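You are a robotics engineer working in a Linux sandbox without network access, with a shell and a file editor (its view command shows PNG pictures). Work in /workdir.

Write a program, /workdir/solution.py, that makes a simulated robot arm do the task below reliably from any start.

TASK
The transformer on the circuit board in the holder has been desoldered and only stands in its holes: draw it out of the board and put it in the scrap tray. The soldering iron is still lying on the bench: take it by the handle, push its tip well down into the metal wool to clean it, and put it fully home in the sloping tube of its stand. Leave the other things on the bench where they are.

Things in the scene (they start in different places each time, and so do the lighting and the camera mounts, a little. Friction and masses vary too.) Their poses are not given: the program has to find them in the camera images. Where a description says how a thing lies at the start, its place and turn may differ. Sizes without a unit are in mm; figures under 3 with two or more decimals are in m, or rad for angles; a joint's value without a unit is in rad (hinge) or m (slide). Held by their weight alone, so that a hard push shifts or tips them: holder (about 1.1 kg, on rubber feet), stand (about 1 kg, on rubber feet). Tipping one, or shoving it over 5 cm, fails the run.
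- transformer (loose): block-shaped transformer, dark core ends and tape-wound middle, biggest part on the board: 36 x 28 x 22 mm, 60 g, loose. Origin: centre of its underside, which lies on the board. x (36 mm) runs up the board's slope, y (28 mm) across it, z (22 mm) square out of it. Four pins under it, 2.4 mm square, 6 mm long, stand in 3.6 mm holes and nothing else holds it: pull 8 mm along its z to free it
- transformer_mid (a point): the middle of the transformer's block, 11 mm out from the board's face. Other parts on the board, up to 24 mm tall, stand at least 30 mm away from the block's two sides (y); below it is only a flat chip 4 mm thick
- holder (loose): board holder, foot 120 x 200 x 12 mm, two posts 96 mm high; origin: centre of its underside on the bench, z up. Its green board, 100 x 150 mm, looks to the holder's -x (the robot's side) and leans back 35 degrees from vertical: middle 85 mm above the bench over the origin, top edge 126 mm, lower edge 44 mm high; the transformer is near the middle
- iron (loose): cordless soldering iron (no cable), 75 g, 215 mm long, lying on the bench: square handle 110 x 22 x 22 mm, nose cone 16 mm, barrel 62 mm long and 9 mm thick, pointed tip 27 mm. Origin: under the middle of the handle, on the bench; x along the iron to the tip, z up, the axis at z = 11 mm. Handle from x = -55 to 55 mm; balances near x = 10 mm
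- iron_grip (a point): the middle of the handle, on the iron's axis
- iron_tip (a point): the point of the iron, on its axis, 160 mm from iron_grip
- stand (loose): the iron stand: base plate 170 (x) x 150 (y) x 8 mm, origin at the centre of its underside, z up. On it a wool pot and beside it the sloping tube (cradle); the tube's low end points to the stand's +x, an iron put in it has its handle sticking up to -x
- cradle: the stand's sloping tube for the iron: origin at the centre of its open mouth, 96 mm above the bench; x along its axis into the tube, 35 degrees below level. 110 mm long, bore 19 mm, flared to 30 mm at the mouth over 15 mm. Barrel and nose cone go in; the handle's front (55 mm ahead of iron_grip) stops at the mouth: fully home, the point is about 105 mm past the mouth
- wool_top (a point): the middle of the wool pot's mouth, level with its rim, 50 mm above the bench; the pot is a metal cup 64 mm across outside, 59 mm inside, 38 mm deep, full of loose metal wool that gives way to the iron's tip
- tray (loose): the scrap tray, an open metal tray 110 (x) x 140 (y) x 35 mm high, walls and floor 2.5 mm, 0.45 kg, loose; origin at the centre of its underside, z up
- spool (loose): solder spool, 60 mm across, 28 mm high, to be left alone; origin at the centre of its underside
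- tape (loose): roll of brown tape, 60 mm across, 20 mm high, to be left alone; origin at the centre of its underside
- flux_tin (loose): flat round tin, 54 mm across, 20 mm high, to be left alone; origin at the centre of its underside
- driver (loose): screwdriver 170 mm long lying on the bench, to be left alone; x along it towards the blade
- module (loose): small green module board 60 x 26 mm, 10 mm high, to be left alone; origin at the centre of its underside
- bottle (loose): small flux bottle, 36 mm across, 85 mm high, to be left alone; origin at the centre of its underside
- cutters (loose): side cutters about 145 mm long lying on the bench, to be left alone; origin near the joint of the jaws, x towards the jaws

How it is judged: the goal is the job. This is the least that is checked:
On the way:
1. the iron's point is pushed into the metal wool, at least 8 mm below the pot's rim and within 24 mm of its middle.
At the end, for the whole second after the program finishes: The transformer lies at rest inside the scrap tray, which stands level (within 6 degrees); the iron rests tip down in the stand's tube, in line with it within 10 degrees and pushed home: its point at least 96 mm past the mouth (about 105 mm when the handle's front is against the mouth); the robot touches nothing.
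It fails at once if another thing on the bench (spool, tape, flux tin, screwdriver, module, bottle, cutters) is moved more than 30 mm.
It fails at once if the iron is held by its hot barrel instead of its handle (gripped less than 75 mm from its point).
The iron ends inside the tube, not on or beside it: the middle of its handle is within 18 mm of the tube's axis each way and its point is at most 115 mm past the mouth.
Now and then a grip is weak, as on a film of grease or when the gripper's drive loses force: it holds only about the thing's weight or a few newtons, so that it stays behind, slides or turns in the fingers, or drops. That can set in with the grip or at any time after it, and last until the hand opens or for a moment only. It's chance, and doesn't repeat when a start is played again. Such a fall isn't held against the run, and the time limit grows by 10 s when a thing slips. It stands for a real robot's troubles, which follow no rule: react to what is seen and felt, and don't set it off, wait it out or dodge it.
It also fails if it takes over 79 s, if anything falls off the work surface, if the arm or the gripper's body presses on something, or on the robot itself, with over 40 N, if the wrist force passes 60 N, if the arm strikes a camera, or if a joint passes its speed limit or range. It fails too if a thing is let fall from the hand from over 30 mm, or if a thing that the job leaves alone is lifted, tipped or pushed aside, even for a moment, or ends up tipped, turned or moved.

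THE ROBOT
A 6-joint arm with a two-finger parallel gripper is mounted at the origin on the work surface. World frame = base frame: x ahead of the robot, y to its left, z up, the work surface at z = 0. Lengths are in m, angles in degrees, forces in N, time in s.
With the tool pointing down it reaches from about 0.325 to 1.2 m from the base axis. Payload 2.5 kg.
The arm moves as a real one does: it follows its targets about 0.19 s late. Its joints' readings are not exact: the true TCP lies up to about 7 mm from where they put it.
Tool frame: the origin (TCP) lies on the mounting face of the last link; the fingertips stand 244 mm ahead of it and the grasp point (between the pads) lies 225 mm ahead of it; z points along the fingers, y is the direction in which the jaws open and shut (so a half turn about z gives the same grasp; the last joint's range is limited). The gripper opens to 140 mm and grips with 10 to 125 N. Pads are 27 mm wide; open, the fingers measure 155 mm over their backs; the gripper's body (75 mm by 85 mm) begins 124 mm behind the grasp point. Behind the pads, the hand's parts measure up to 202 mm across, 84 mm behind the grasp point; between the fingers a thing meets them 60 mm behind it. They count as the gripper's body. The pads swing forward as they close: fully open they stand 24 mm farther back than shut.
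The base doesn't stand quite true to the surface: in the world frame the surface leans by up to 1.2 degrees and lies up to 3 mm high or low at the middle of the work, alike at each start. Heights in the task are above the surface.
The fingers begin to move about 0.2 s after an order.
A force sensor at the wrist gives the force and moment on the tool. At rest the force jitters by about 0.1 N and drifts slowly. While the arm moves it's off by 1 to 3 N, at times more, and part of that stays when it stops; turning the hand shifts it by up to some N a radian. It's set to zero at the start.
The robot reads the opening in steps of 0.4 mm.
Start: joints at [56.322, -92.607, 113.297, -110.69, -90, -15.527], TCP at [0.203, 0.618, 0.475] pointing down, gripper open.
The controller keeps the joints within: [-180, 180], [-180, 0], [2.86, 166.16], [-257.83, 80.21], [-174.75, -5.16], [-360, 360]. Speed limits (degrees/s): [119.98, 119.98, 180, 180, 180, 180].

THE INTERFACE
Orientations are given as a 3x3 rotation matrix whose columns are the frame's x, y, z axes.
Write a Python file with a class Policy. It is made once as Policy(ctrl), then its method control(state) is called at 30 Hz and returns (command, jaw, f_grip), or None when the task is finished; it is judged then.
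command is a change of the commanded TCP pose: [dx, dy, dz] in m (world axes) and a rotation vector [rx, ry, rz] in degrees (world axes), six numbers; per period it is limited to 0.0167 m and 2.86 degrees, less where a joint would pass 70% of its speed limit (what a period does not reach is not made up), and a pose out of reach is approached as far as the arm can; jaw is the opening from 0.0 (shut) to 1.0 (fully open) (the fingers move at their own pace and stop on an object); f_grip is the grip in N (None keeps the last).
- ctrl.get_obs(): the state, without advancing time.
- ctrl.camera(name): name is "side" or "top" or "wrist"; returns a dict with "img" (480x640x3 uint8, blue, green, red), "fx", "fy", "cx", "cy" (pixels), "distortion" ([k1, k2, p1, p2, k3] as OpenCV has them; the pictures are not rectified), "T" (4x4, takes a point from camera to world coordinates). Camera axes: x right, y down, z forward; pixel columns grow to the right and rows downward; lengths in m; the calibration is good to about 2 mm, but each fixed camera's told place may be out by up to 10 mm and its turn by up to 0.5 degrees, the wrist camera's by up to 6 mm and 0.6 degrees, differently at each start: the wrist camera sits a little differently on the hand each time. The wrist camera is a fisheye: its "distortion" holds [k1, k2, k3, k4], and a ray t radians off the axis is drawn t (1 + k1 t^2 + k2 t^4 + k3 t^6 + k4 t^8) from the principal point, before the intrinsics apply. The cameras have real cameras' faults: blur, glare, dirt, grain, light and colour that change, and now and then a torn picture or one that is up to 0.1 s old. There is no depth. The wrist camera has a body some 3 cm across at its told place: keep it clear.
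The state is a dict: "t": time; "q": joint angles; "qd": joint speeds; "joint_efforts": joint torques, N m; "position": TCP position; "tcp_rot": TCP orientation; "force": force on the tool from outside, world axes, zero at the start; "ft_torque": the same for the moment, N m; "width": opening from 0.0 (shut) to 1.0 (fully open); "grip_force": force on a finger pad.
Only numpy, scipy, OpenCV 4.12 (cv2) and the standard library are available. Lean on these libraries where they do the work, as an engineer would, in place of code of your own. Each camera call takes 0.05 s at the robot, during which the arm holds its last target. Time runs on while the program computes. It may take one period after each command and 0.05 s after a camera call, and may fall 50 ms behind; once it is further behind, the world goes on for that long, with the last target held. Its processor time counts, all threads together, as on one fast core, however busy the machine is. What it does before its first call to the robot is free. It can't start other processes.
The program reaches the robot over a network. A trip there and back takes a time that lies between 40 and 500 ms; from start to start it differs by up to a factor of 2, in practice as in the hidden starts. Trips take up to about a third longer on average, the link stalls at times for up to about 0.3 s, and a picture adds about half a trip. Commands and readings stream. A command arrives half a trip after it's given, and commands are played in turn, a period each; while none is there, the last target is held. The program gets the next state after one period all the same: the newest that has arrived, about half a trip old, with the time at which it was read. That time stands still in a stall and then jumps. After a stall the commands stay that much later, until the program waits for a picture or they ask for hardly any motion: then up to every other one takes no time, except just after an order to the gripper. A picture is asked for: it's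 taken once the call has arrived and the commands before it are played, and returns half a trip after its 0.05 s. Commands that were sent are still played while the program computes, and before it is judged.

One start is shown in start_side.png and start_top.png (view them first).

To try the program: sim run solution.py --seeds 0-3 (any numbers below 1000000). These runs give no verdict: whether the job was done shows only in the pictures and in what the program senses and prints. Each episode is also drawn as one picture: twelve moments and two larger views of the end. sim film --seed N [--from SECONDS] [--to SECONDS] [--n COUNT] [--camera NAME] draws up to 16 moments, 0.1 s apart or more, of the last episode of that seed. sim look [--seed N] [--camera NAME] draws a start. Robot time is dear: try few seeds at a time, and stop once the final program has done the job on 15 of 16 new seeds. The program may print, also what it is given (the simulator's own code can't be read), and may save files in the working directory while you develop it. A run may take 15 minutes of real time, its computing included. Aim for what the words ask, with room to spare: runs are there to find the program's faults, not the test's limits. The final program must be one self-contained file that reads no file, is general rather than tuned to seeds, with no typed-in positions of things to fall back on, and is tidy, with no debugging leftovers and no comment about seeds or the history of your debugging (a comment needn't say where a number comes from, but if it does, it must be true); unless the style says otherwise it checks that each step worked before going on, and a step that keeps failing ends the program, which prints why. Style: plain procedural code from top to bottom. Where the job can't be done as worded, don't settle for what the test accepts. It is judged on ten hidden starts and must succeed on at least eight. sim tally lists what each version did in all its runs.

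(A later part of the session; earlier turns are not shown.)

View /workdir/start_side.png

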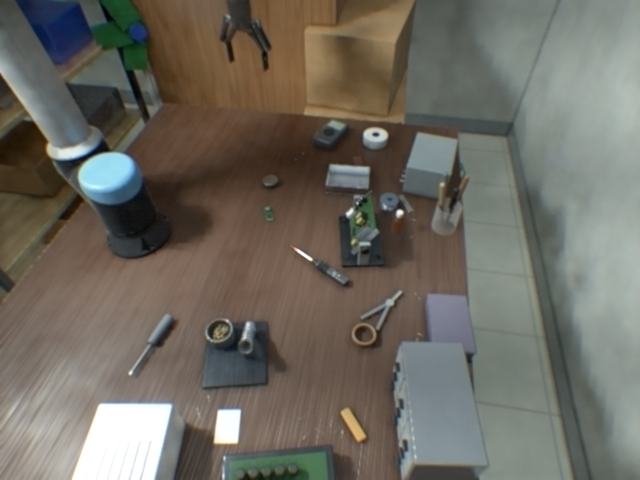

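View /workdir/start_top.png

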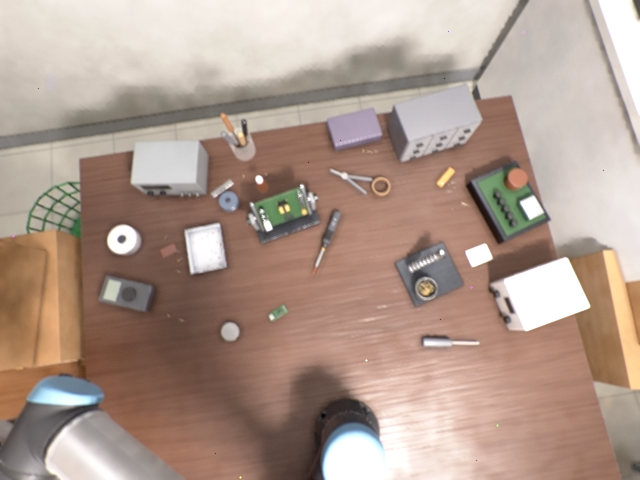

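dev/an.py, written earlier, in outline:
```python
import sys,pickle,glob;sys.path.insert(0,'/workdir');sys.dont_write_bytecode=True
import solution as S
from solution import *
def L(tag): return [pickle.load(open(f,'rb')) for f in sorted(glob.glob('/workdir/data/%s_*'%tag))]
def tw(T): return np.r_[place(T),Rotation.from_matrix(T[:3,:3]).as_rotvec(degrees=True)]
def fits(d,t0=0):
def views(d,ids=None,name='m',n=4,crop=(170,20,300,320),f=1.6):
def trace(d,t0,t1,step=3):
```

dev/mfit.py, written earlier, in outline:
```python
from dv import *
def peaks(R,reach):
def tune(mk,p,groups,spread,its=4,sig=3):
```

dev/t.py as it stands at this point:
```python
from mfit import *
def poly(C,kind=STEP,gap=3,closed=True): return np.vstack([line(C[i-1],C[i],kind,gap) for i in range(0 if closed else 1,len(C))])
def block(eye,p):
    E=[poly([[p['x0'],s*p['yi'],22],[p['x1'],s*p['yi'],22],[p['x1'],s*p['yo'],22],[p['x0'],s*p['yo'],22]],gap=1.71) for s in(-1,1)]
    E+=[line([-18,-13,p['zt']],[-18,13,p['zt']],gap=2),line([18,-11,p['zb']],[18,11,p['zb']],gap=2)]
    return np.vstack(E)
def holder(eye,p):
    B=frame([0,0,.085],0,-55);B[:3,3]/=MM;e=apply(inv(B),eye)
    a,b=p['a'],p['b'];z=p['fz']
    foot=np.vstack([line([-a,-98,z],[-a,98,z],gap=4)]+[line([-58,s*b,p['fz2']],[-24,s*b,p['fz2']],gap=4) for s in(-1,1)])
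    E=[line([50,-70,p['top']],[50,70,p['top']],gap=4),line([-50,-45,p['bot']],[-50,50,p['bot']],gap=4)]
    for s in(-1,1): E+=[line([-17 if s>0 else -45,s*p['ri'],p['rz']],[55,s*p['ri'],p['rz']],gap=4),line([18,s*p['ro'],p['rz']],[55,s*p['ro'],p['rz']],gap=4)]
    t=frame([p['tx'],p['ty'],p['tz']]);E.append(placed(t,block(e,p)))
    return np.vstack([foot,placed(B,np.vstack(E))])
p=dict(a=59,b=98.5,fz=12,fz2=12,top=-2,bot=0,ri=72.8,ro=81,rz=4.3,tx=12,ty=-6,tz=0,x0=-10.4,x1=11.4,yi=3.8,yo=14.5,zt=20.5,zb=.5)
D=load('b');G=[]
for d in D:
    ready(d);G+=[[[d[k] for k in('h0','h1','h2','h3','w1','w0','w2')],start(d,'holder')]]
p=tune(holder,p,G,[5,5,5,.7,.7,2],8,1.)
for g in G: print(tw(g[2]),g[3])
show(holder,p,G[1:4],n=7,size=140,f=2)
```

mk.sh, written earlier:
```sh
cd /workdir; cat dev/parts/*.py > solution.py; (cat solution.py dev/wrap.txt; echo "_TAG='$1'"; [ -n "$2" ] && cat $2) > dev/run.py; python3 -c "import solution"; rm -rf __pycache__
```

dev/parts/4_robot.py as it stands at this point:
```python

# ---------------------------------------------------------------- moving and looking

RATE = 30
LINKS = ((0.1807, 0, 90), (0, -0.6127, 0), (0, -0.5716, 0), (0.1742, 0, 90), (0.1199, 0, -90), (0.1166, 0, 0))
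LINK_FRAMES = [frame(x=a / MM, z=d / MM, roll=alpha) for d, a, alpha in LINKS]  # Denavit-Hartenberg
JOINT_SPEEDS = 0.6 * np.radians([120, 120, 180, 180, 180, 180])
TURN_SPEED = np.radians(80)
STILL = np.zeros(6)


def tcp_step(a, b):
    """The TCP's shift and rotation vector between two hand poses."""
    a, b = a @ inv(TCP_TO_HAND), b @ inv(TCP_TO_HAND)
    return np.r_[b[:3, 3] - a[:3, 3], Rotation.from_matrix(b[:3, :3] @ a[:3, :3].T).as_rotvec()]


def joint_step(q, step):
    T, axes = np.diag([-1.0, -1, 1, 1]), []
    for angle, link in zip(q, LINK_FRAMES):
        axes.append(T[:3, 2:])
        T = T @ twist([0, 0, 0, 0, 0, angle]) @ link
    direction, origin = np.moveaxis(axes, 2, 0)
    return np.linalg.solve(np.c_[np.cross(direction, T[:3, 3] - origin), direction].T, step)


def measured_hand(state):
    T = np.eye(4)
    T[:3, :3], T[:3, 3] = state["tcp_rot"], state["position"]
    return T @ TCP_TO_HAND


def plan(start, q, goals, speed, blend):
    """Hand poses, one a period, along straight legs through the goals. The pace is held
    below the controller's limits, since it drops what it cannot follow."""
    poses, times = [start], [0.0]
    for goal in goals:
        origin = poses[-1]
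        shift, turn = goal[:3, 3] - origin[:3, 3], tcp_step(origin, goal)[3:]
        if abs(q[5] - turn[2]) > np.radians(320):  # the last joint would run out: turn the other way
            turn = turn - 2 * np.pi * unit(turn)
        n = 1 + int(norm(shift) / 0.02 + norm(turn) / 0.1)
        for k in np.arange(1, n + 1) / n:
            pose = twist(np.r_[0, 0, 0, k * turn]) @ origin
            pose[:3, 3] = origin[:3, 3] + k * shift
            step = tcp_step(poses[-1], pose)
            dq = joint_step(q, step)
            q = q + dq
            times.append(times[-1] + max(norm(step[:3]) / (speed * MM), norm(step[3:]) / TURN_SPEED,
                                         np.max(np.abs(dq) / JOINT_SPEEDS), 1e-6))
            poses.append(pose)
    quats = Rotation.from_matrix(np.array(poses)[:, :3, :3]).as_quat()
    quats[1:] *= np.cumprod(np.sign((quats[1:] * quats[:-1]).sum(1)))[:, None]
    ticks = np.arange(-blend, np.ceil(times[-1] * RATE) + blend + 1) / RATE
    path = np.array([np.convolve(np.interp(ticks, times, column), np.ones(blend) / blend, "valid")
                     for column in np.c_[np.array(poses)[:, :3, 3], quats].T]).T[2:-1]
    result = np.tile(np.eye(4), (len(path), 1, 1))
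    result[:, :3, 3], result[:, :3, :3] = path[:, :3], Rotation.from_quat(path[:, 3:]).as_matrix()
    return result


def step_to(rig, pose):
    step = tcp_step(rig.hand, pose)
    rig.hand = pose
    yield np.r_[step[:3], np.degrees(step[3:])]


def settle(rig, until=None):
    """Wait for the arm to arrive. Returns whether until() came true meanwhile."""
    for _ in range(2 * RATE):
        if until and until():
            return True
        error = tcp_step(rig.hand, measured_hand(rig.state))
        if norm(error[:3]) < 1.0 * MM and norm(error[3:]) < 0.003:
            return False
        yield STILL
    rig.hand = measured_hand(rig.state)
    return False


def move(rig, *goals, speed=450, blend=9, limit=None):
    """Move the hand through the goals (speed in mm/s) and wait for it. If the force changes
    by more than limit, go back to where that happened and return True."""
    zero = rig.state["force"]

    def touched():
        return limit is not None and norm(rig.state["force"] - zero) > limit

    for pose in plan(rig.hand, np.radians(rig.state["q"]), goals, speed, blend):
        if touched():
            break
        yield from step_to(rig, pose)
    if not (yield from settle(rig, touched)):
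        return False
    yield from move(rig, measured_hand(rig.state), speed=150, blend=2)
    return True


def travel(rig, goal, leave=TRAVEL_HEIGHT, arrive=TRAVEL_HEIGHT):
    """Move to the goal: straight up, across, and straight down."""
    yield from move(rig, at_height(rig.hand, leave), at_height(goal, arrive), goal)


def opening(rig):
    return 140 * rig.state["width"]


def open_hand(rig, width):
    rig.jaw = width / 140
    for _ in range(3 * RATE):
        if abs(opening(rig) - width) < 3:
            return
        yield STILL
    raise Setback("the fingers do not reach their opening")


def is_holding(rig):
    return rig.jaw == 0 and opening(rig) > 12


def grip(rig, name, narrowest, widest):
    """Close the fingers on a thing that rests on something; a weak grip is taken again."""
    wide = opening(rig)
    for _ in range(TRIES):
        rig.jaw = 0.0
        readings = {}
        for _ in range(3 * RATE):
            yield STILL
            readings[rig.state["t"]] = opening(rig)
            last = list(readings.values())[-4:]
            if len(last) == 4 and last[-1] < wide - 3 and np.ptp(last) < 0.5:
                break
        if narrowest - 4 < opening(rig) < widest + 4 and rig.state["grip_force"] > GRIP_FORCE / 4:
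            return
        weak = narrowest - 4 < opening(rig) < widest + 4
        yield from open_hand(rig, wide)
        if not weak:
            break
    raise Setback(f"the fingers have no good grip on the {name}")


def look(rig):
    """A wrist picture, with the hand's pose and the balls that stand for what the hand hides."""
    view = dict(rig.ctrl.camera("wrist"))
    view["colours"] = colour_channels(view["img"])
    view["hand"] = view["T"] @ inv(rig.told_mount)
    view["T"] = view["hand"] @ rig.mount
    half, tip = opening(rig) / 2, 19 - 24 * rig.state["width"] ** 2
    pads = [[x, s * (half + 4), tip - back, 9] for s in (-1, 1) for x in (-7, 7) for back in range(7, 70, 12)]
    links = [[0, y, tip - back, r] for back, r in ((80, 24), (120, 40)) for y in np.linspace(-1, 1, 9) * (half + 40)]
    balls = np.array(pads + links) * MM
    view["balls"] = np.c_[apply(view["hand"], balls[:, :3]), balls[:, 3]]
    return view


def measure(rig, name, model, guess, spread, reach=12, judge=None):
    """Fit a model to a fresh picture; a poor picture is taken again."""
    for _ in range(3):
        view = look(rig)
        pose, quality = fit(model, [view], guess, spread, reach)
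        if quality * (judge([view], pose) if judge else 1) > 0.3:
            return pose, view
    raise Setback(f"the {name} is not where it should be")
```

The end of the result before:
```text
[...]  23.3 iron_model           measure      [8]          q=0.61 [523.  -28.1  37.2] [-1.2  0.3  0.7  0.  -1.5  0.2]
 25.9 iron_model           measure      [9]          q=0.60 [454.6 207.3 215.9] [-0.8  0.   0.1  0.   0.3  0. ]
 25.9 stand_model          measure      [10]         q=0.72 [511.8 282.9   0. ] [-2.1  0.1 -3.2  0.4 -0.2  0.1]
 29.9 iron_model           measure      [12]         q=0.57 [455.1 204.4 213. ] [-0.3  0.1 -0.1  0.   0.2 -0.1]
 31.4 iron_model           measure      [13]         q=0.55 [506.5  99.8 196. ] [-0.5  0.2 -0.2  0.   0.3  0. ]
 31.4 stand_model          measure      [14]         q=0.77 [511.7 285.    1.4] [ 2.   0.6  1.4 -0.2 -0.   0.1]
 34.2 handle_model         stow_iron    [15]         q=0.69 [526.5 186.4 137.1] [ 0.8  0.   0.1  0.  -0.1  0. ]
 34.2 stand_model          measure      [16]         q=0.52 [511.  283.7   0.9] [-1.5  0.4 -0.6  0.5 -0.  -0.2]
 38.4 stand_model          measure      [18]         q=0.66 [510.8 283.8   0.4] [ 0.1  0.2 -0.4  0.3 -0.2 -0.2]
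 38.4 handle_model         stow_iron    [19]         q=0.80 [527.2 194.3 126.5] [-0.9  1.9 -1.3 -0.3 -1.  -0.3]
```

```bash
cd /workdir/dev; cat >> an.py <<'E'
def across(D,ids,name='m',crop=(270,130,130,200),f=2,over=True,n=None):
    ims=[]
    for i in ids:
        for d in D:
            views(d if over else dict(d,fits=[]),[i if i>=0 else len(d['views'])+i],'_',1,crop,f);ims.append(cv2.imread('/workdir/pics/_.png'))
    n=n or len(D);ims+=[ims[0]*0]*(-len(ims)%n)
    cv2.imwrite('/workdir/pics/%s.png'%name,np.vstack([np.hstack(ims[i:i+n]) for i in range(0,len(ims),n)]))
E
python3 -c "
from an import *
D=L('d')
across(D,[5,6],'m',(285,190,100,125),2.5)
across(D,[11,15,17,19],'m2',(280,80,100,250),2.4)
for d in D[:3]:
  t=d['views'][17]['t'];trace(d,t-1.8,t+.6,4);print()"
```

View /workdir/pics/m.png

View /workdir/pics/m2.png

```text
37.59 [ 0.2 -0.1 -0.7] w 20.2 g 27.4 [465.6 153.9 143.1] [ 1.4  6.3 -5.8]
37.81 [ 0.3  0.3 -0.9] w 20.2 g 27.4 [465.9 155.4 141.6] [ 1.2  5.5 -5.1]
37.94 [-0.2 -0.3 -0.2] w 20.2 g 27.4 [466.  156.2 140.9] [ 1.1  4.8 -4.4]
38.08 [ 0.3 -0.2 -0.5] w 20.2 g 27.4 [466.4 157.8 139.5] [ 0.7  3.1 -3. ]
38.21 [-0.   0.3 -0.9] w 20.2 g 27.4 [466.8 159.7 137.6] [ 0.3  1.2 -1.1]
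38.35 [ 0.   0.1 -0.6] w 20.2 g 27.4 [467.  160.6 136.8] [ 0.2  0.7 -0.5]
38.48 [-0.1  0.  -1. ] w 20.2 g 27.4 [467.  160.9 136.6] [ 0.2  0.9 -0.6]
38.62 [ 0.1 -0.  -0.8] w 20.2 g 27.4 [467.1 161.1 136.4] [ 0.2  1.1 -0.8]
38.75 [-0.2  0.2 -0.9] w 20.2 g 27.4 [467.1 161.4 136.1] [ 0.3  1.1 -0.8]
38.88 [ 0.   0.1 -0.7] w 20.2 g 27.4 [467.2 161.8 135.9] [ 0.2  1.2 -0.8]
39.01 [ 0.   0.3 -0.6] w 20.2 g 27.4 [467.3 162.3 135.6] [ 0.3  1.2 -0.8]
39.15 [ 0.1  0.3 -0.9] w 20.2 g 27.4 [467.4 162.7 135.2] [ 0.3  1.2 -0.8]
39.27 [-0.8 -1.7  1.1] w 20.2 g 27.4 [467.5 163.  135. ] [ 0.2  1.3 -0.9]
39.67 [-1.3 -4.   3. ] w 20.2 g 27.5 [467.6 163.2 134.9] [-0.1 -0.1  0.1]
39.82 [-0.8 -2.3  1.7] w 20.2 g 27.4 [467.5 163.  135. ] [-0.   0.1 -0. ]
39.94 [-0.8 -1.9  1.2] w 20.2 g 27.4 [467.5 163.  135. ] [-0.   0.1 -0.1]

35.95 [ 0.3 -0.1 -0.9] w 21.0 g 19.9 [582.4 159.1 138.7] [ 0.3  4.3 -3.2]
36.08 [ 0.4  1.1 -1.7] w 21.0 g 19.9 [582.5 161.6 136.7] [ 0.2  1.7 -1.2]
36.21 [ 0.3  0.5 -1.1] w 21.0 g 19.9 [582.6 162.7 135.8] [ 0.1  0.7 -0.5]
36.35 [ 0.2  0.6 -1.2] w 21.0 g 19.9 [582.6 163.2 135.5] [ 0.1  0.7 -0.5]
36.48 [ 0.4  0.6 -1.2] w 21.0 g 19.9 [582.7 163.4 135.4] [ 0.2  0.9 -0.6]
36.62 [-0.   0.4 -1. ] w 21.0 g 19.9 [582.7 163.7 135.1] [ 0.2  1.  -0.7]
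36.75 [ 0.   0.4 -1.3] w 21.0 g 19.9 [582.7 164.1 134.8] [ 0.2  1.1 -0.7]
36.88 [ 0.   0.3 -1.3] w 21.0 g 19.9 [582.8 164.5 134.5] [ 0.2  1.1 -0.7]
37.02 [ 0.   0.2 -1.2] w 21.0 g 19.9 [582.9 165.  134.2] [ 0.2  1.1 -0.7]
37.15 [-0.   0.3 -1.4] w 21.0 g 19.9 [582.9 165.4 133.9] [ 0.2  1.1 -0.7]
37.19 [-0.   0.4 -1.2] w 21.0 g 19.9 [583.  165.5 133.8] [ 0.2  1.4 -0.9]
37.19 [-0.   0.4 -1.2] w 21.0 g 19.9 [583.  165.5 133.8] [ 0.3  1.8 -1.2]
37.54 [-0.4 -1.5  0.4] w 21.0 g 20.0 [583.1 166.2 133.3] [ 0.2  1.6 -1. ]
37.92 [-0.8 -1.6  1.2] w 21.0 g 20.0 [583.2 166.6 133.1] [-0.1 -0.3  0.2]
38.05 [-0.6 -1.3  0.6] w 21.0 g 20.0 [583.1 166.3 133.2] [-0. -0.  0.]
38.18 [-0.2 -1.3  0.2] w 21.0 g 20.0 [583.1 166.2 133.3] [-0.   0.1 -0. ]

37.23 [-0.2  0.4 -1.1] w 21.0 g 20.7 [ 572.9 -384.1  134.9] [-0.2  5.7 -4. ]
37.27 [-0.4  0.3 -0.5] w 21.0 g 20.7 [ 572.9 -383.4  134.4] [-0.2  5.  -3.6]
37.50 [ 0.4  0.1 -0.4] w 21.0 g 20.7 [ 572.6 -379.4  131.4] [ 0.   1.  -0.6]
37.62 [ 0.5  0.4 -0.7] w 21.0 g 20.7 [ 572.6 -378.7  131. ] [ 0.   0.6 -0.4]
37.77 [ 0.6  0.3 -0.6] w 21.0 g 20.7 [ 572.7 -378.4  130.8] [ 0.   0.8 -0.5]
37.90 [ 0.2  0.  -0.9] w 21.0 g 20.7 [ 572.6 -378.2  130.6] [ 0.1  1.  -0.6]
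38.03 [ 0.2  0.3 -0.9] w 21.0 g 20.7 [ 572.6 -377.8  130.3] [ 0.   1.1 -0.7]
38.17 [ 0.1  0.1 -0.6] w 21.0 g 20.7 [ 572.6 -377.3  130. ] [ 0.   1.  -0.7]
38.30 [ 0.2 -0.1 -0.5] w 21.0 g 20.7 [ 572.6 -376.9  129.7] [ 0.1  1.1 -0.7]
38.43 [ 0.5 -0.  -0.4] w 21.0 g 20.7 [ 572.6 -376.5  129.4] [ 0.   1.1 -0.7]
38.57 [ 0.4  0.1 -0.7] w 21.0 g 20.7 [ 572.6 -376.   129.1] [ 0.   1.  -0.7]
38.70 [ 0.2  0.  -0.7] w 21.0 g 20.7 [ 572.6 -375.6  128.8] [ 0.1  1.1 -0.7]
38.83 [-0.1 -1.1  0.1] w 21.0 g 20.7 [ 572.6 -375.3  128.6] [ 0.   1.2 -0.8]
38.96 [-0.3 -2.4  0.8] w 21.0 g 20.7 [ 572.7 -375.   128.6] [-0.   0.6 -0.5]
39.33 [-0.2 -2.2  0.7] w 21.0 g 20.7 [ 572.7 -375.   128.6] [-0.  -0.1 -0. ]
39.47 [-0.2 -1.6  0.3] w 21.0 g 20.7 [ 572.7 -375.1  128.6] [-0.   0.1 -0.1]
39.61 [0.7 0.6 0.3] w 25.0 g 0.0 [ 572.7 -375.1  128.7] [-0.   0.1 -0.1]
```

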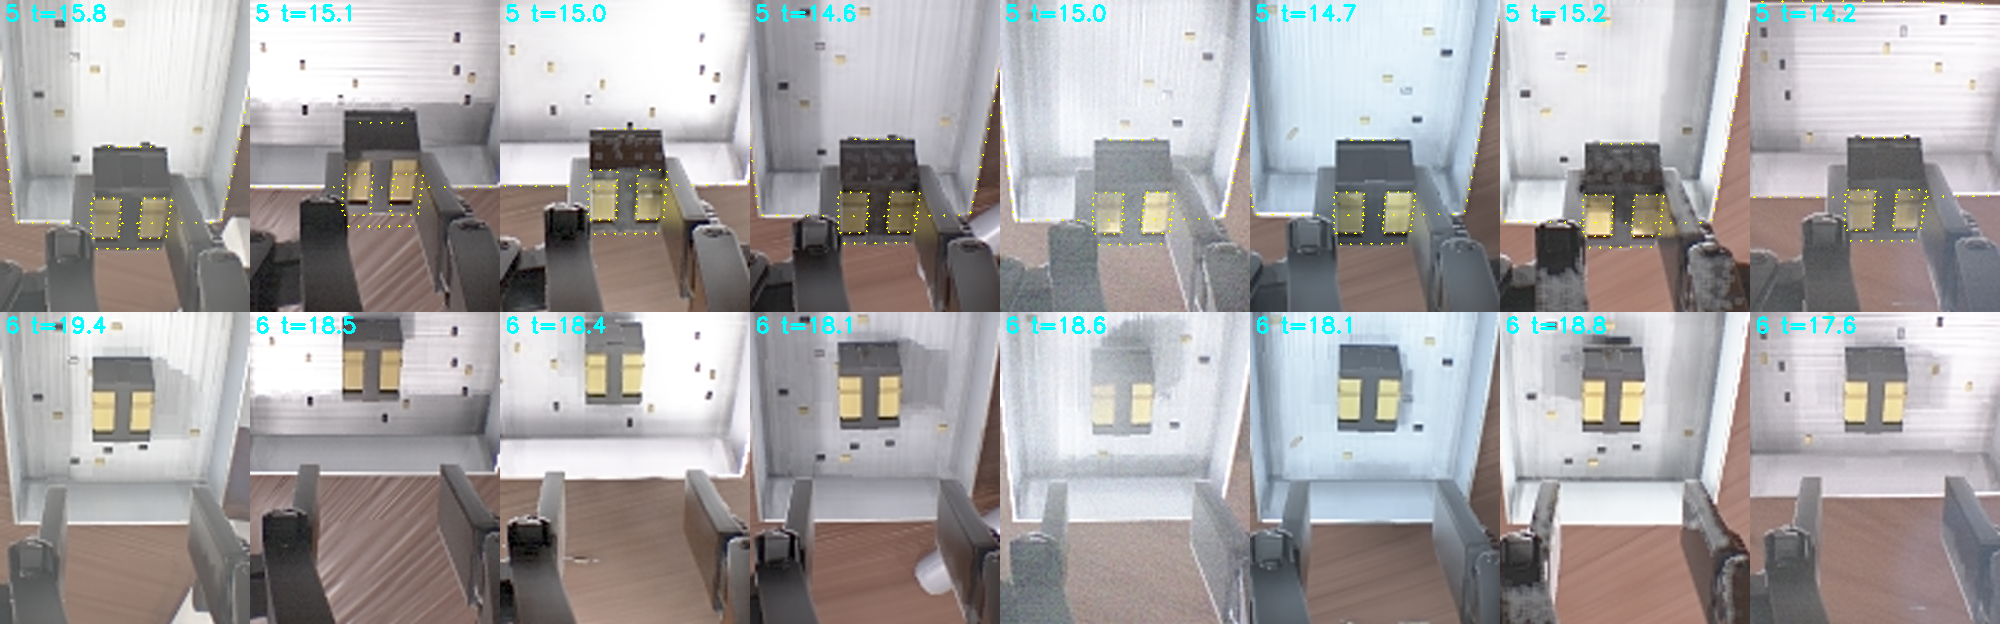

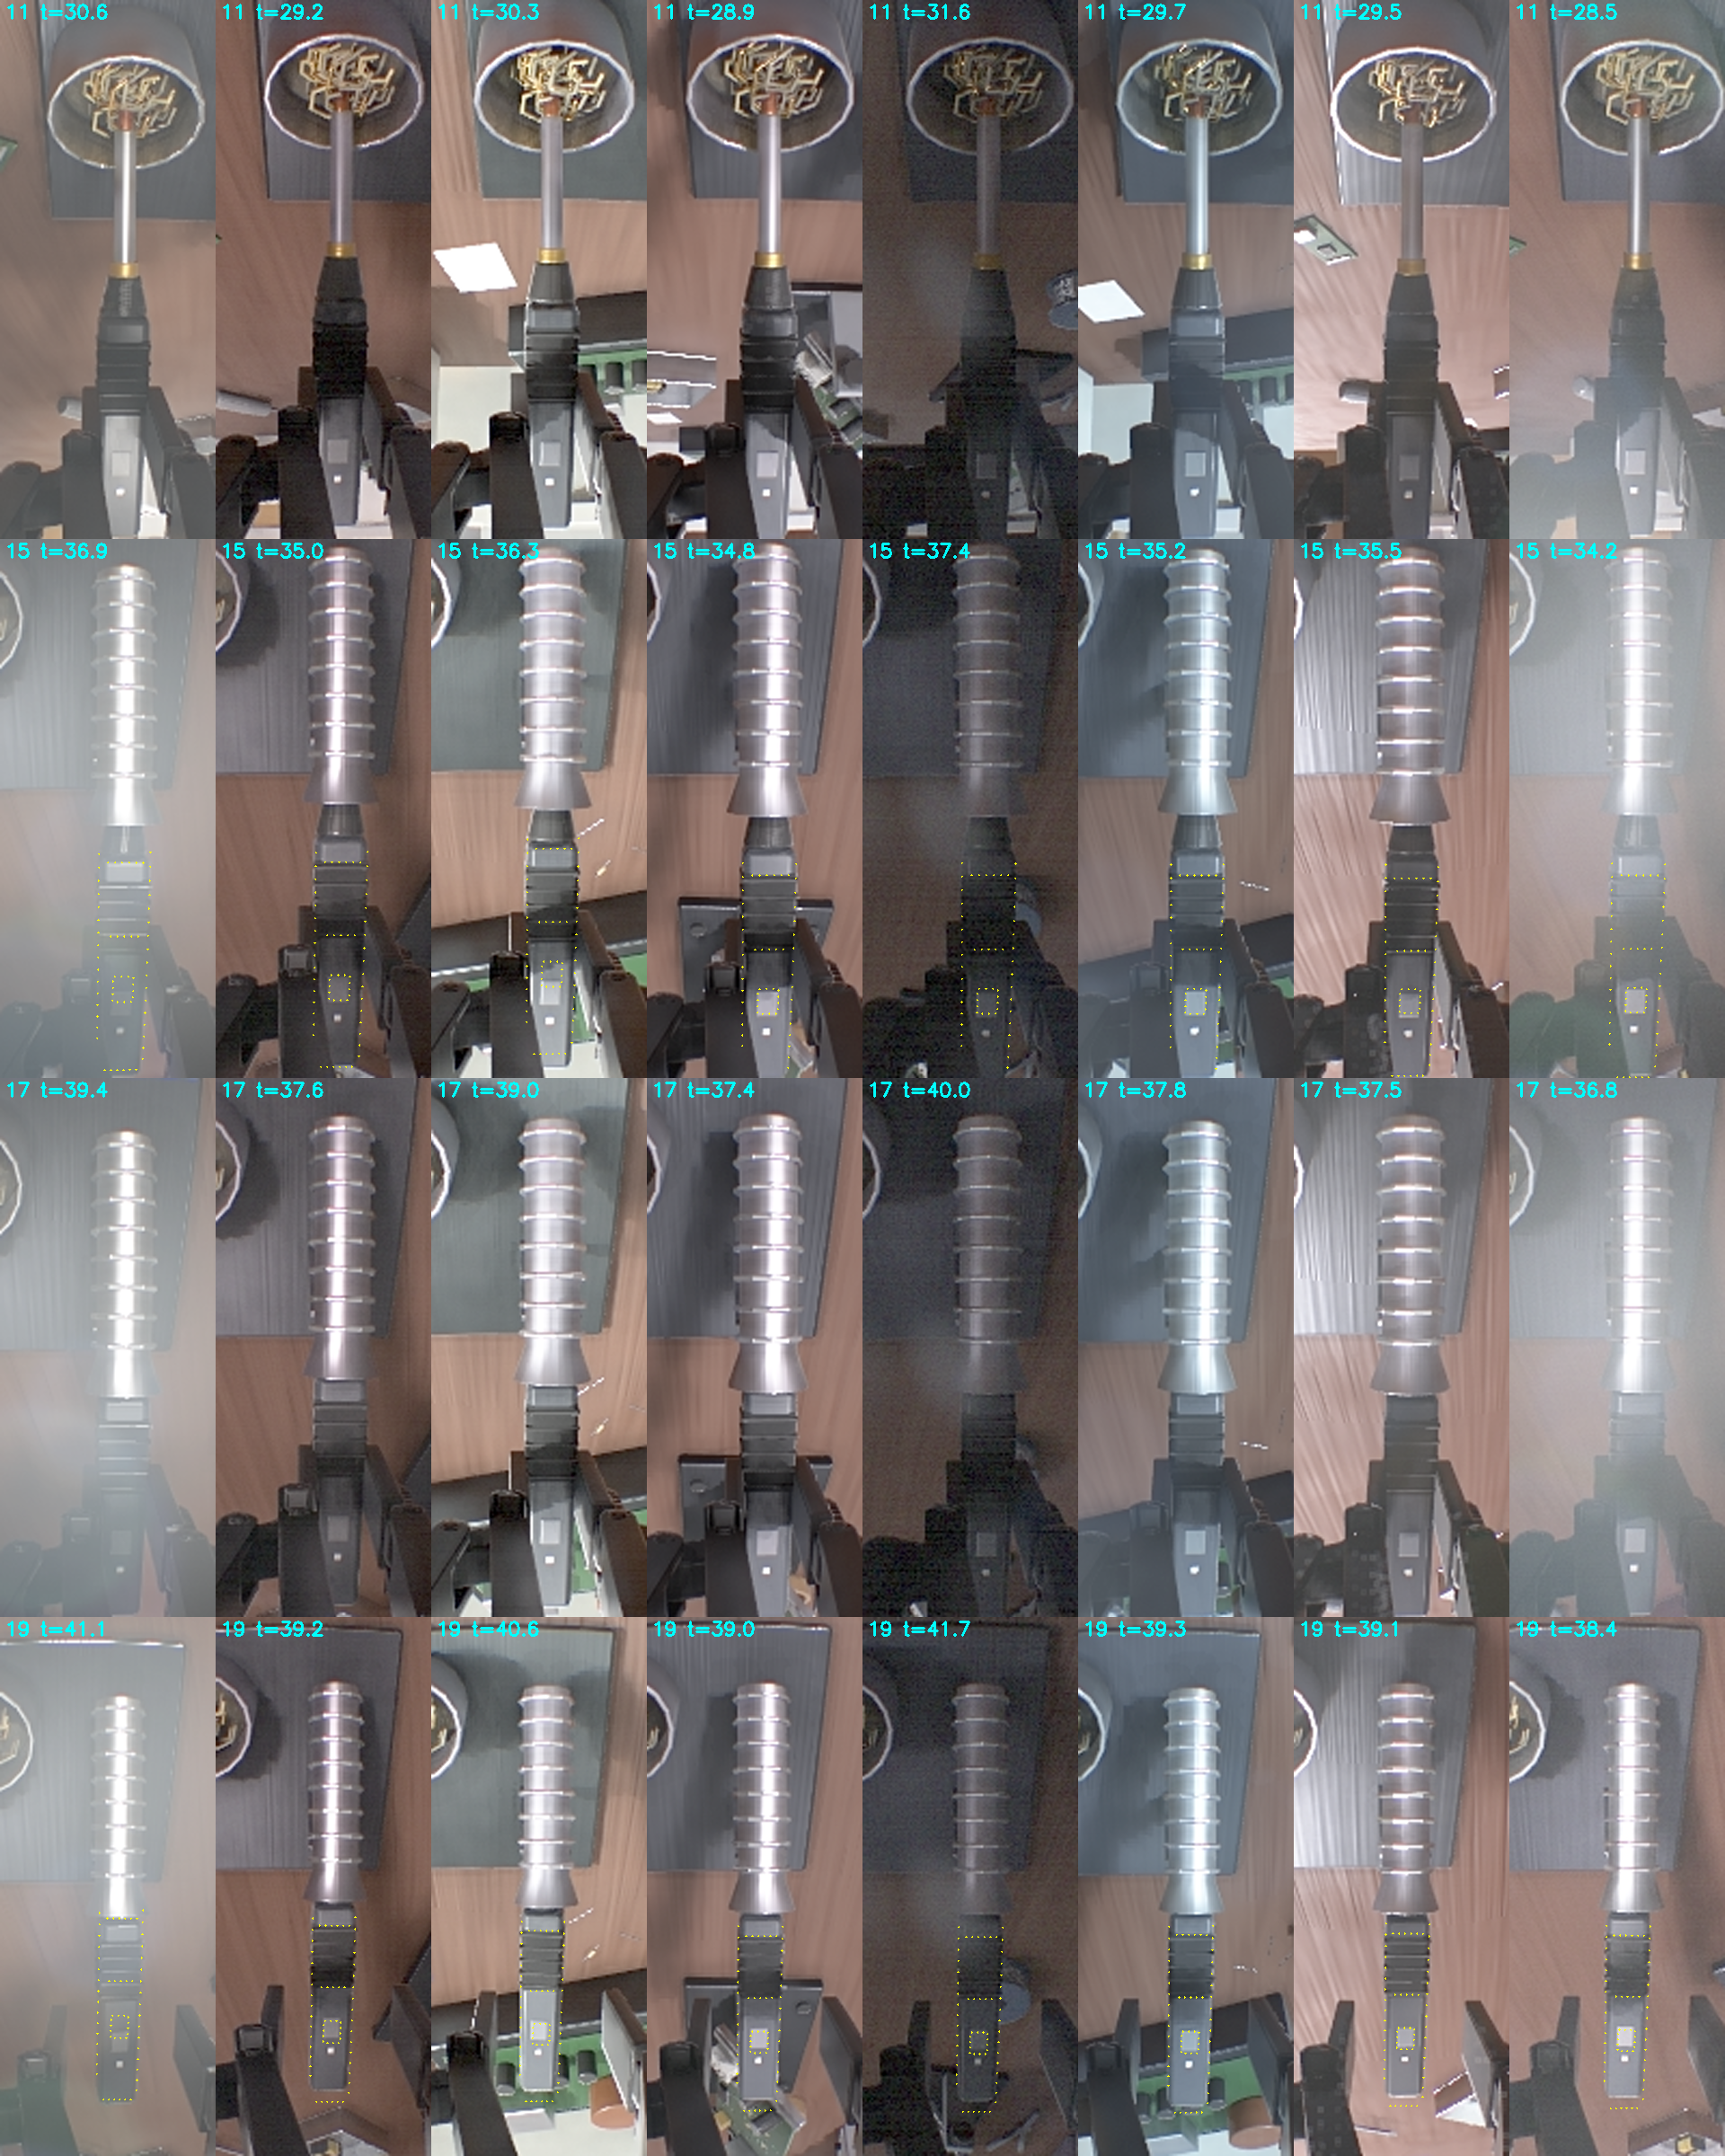

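```bash
cd /workdir/dev; python3 - <<'E'
p='parts/4_robot.py';s=open(p).read()
a=s.index('    half, tip = opening');b=s.index('def measure(rig')
s=s[:a]+'''    balls = hand_balls(opening(rig)) * MM
    view["balls"] = np.c_[apply(view["hand"], balls[:, :3]), balls[:, 3]]
    return view


'''+s[b:]
s=s.replace('def look(rig):','''def hand_balls(width):
    """Balls (centre and radius, in the hand's frame) that stand for the fingers and the body."""
    tip = 19 - 24 * (width / 140) ** 2
    pads = [[x, s * (width / 2 + 5), tip - back, 5] for s in (-1, 1) for x in (-9, 0, 9) for back in range(4, 70, 7)]
    links = [[4, s * (width / 2 + out), tip - back, 12]
             for s in (-1, 1) for out in (13, 30) for back in range(72, 130, 12)]
    return np.array(pads + links + [[0, y, -140, 40] for y in (-40, 0, 40)])


def look(rig):''').replace('''"""A wrist picture, with the hand's pose and the balls that stand for what the hand hides."""''','''"""A wrist picture, with the hand's pose and what the hand hides."""''')
open(p,'w').write(s)
E
sh mk.sh d; cat > t.py <<'E'
import an
from mfit import *
S=an.S
D=an.L('d')+an.L('c')[:0]
def V(d,i):
    v=d['views'][i];v['features']=S.colour_channels(v['img']);b=S.hand_balls(v['width'])*MM;v['balls']=np.c_[apply(v['hand'],b[:,:3]),b[:,3]];return v
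def iron(eye,p):
    E=[line([-50,s*p['h'],z],[49,s*p['h'],z]) for s in(-1,1) for z in [8 if s*eye[1]<11 else -8]]
    E+=[line([p[k],-7,11],[p[k],7,11],gap=1.5) for k in('back','s0','s1','front')]
    C=[[p['d0'],-p['dw'],11],[p['d1'],-p['dw'],11],[p['d1'],p['dw'],11],[p['d0'],p['dw'],11]]
    E+=[line(C[i-1],C[i],gap=1.3) for i in range(4)]
    E+=[line([p['led'],-.6,11],[p['led'],.6,11],RIDGE,gap=.15),line([-27,0,11],[-26,0,11],RIDGE,gap=.25)]
    E+=[flanks(eye,58,p['c0'],70,p['c1']),flanks(eye,80,p['rb'],130,p['rb']),flanks(eye,136,p['t0'],156,p['t1'])]
    E+=[line([x,-3,5],[x,3,5],gap=.5) for x in(71,p['g1'],133)]+[line([p['tip'],-.3,0],[p['tip'],.3,0],gap=.1)]
    return np.vstack(E)
p=dict(h=10.5,back=-51,s0=12.2,s1=43.5,front=54,d0=-17.8,d1=-5.8,dw=4.4,led=-26,c0=9.5,c1=7,rb=4,t0=3,t1=1,g1=77.2,tip=159)
G=[]
for d in D[2:]:
    for i in (8,9,12,13): v=V(d,i);G.append([[v],v['hand']@inv(S.IRON_GRASP)])
p=tune(iron,p,G,[1.5,.5,1,.3,.3,.3],5,1.)
for g in G[::2]: print(tw(inv(g[1])@g[2]),g[3])
for g in G: g[1]=g[1]
print('wide');
for d in D:
    print(*[np.r_[tw(inv(T0)@T)[[0,2,4]],q] for i in(8,9,12,13) for v in [V(d,i)] for T0 in [v['hand']@inv(S.IRON_GRASP)] for T,q in [fit(lambda e:iron(e,p),[v],T0,[4,.5,1.5,.3,2,.3],14)]])
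G2=[[[V(d,7)],[f for f in d['fits'] if f['ids']==[7]][0]['T']] for d in D]
p2=tune(iron,p,G2,[1.5,1,1,.3,.3,.3],4,1.)
ims=[draw(g[0][0],responses(g[0][0],g[2],lambda e:iron(e,p),2)[2],3,230)[:,230:460] for g in G[:4]+G2[:4]]
tile(ims,8)
E
python3 t.py
```

View /workdir/pics/m.png

```text
{'h': 10.7, 'back': -51.0, 's0': 11.8, 's1': 44.6, 'front': 53.5, 'd0': -17.9, 'd1': -6.1, 'dw': 4.4, 'led': -25.7, 'c0': 9.4, 'c1': 7.0, 'rb': 4.1, 't0': 3.1, 't1': 1.4, 'g1': 77.2, 'tip': 159.9} 0.645
{'h': 10.7, 'back': -51.0, 's0': 11.8, 's1': 44.7, 'front': 53.0, 'd0': -17.9, 'd1': -6.1, 'dw': 4.4, 'led': -25.8, 'c0': 9.4, 'c1': 7.0, 'rb': 4.2, 't0': 3.2, 't1': 1.6, 'g1': 77.2, 'tip': 160.3} 0.704
{'h': 10.7, 'back': -51.0, 's0': 11.8, 's1': 44.7, 'front': 52.9, 'd0': -17.9, 'd1': -6.1, 'dw': 4.4, 'led': -25.8, 'c0': 9.4, 'c1': 7.0, 'rb': 4.2, 't0': 3.2, 't1': 1.7, 'g1': 77.2, 'tip': 160.4} 0.732
{'h': 10.7, 'back': -51.0, 's0': 11.8, 's1': 44.7, 'front': 52.9, 'd0': -17.9, 'd1': -6.1, 'dw': 4.4, 'led': -25.8, 'c0': 9.4, 'c1': 7.0, 'rb': 4.2, 't0': 3.2, 't1': 1.7, 'g1': 77.2, 'tip': 160.4} 0.741
{'h': 10.7, 'back': -51.0, 's0': 11.8, 's1': 44.7, 'front': 52.9, 'd0': -17.9, 'd1': -6.1, 'dw': 4.4, 'led': -25.8, 'c0': 9.4, 'c1': 7.0, 'rb': 4.2, 't0': 3.2, 't1': 1.8, 'g1': 77.2, 'tip': 160.4} 0.741
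[ 0.24  0.17 -0.38 -0.01  0.06  0.07] 0.6842105263157895
[ 0.23  0.19  0.35 -0.05 -0.04 -0.13] 0.8210526315789474
[ 0.15  0.12  0.21  0.   -0.   -0.05] 0.6682926829268293
[ 0.2   0.13  0.7   0.   -0.03 -0.14] 0.7853658536585366
[ 0.27 -0.05 -0.23  0.01  0.12  0.14] 0.7024390243902439
[ 0.26  0.15  0.52 -0.02 -0.16 -0.04] 0.7609756097560976
[ 0.2   0.18 -0.35  0.04  0.11  0.15] 0.7843137254901961
[ 0.22  0.03 -0.15  0.04  0.02  0.04] 0.8529411764705882
[-0.22  0.05 -0.86  0.02  0.14  0.05] 0.6780487804878049
[-0.41  0.15 -0.62 -0.02  0.07 -0.15] 0.8195121951219512
[-0.21  0.33 -0.91 -0.01  0.02  0.03] 0.7268292682926829
[-0.51  0.33 -0.84 -0.01 -0.03 -0.02] 0.6176470588235294
wide
[-0.12 -4.43  0.64  0.67] [-0.23 -3.97  0.83  0.76] [-0.31 -4.23  1.15  0.73] [-0.39 -2.64  2.48  0.53]
[-0.45 -1.1   1.38  0.61] [-0.54 -0.86  1.58  0.73] [-0.55 -0.9   1.49  0.73] [-0.64 -1.43  1.45  0.71]
[ 0.22 -0.15  0.6   0.68] [0.26 0.4  0.11 0.8 ] [ 0.23  0.35 -0.05  0.78] [0.29 0.2  0.07 0.71]
[0.14 0.28 0.18 0.66] [ 0.24  0.84 -0.03  0.8 ] [ 0.3   0.92 -0.2   0.78] [ 0.23  0.6  -0.24  0.72]
[0.37 0.04 0.73 0.72] [ 0.22  0.38 -0.57  0.66] [ 0.22  0.34 -0.64  0.77] [0.25 0.29 0.21 0.67]
[ 0.21 -0.22  0.44  0.78] [ 0.2  -0.21  0.2   0.82] [ 0.22 -0.15  0.06  0.85] [ 0.13 -0.56  0.59  0.75]
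[-0.28 -0.89  0.61  0.73] [-0.33 -0.49  0.08  0.83] [-0.36 -0.47  0.56  0.8 ] [-0.42 -0.56  0.65  0.86]
[-0.24 -1.08 -0.01  0.74] [-0.45 -0.93 -0.56  0.68] [-0.47 -0.95 -0.43  0.61] [-0.53 -1.31 -0.55  0.73]
{'h': 10.8, 'back': -52.5, 's0': 11.9, 's1': 44.9, 'front': 53.4, 'd0': -17.8, 'd1': -5.7, 'dw': 4.4, 'led': -25.7, 'c0': 9.6, 'c1': 7.4, 'rb': 3.7, 't0': 2.5, 't1': 1.4, 'g1': 76.9, 'tip': 160.3} 0.691
{'h': 10.8, 'back': -52.7, 's0': 11.9, 's1': 44.8, 'front': 53.4, 'd0': -17.8, 'd1': -5.7, 'dw': 4.4, 'led': -25.7, 'c0': 9.6, 'c1': 7.5, 'rb': 3.7, 't0': 2.1, 't1': 0.9, 'g1': 76.9, 'tip': 160.3} 0.738
{'h': 10.8, 'back': -52.7, 's0': 11.9, 's1': 44.8, 'front': 53.4, 'd0': -17.8, 'd1': -5.7, 'dw': 4.4, 'led': -25.7, 'c0': 9.7, 'c1': 7.5, 'rb': 3.7, 't0': 1.8, 't1': 0.6, 'g1': 76.9, 'tip': 160.3} 0.752
{'h': 10.8, 'back': -52.7, 's0': 11.9, 's1': 44.8, 'front': 53.4, 'd0': -17.8, 'd1': -5.7, 'dw': 4.4, 'led': -25.7, 'c0': 9.7, 'c1': 7.5, 'rb': 3.7, 't0': 1.7, 't1': 0.0, 'g1': 76.9, 'tip': 160.3} 0.735
```

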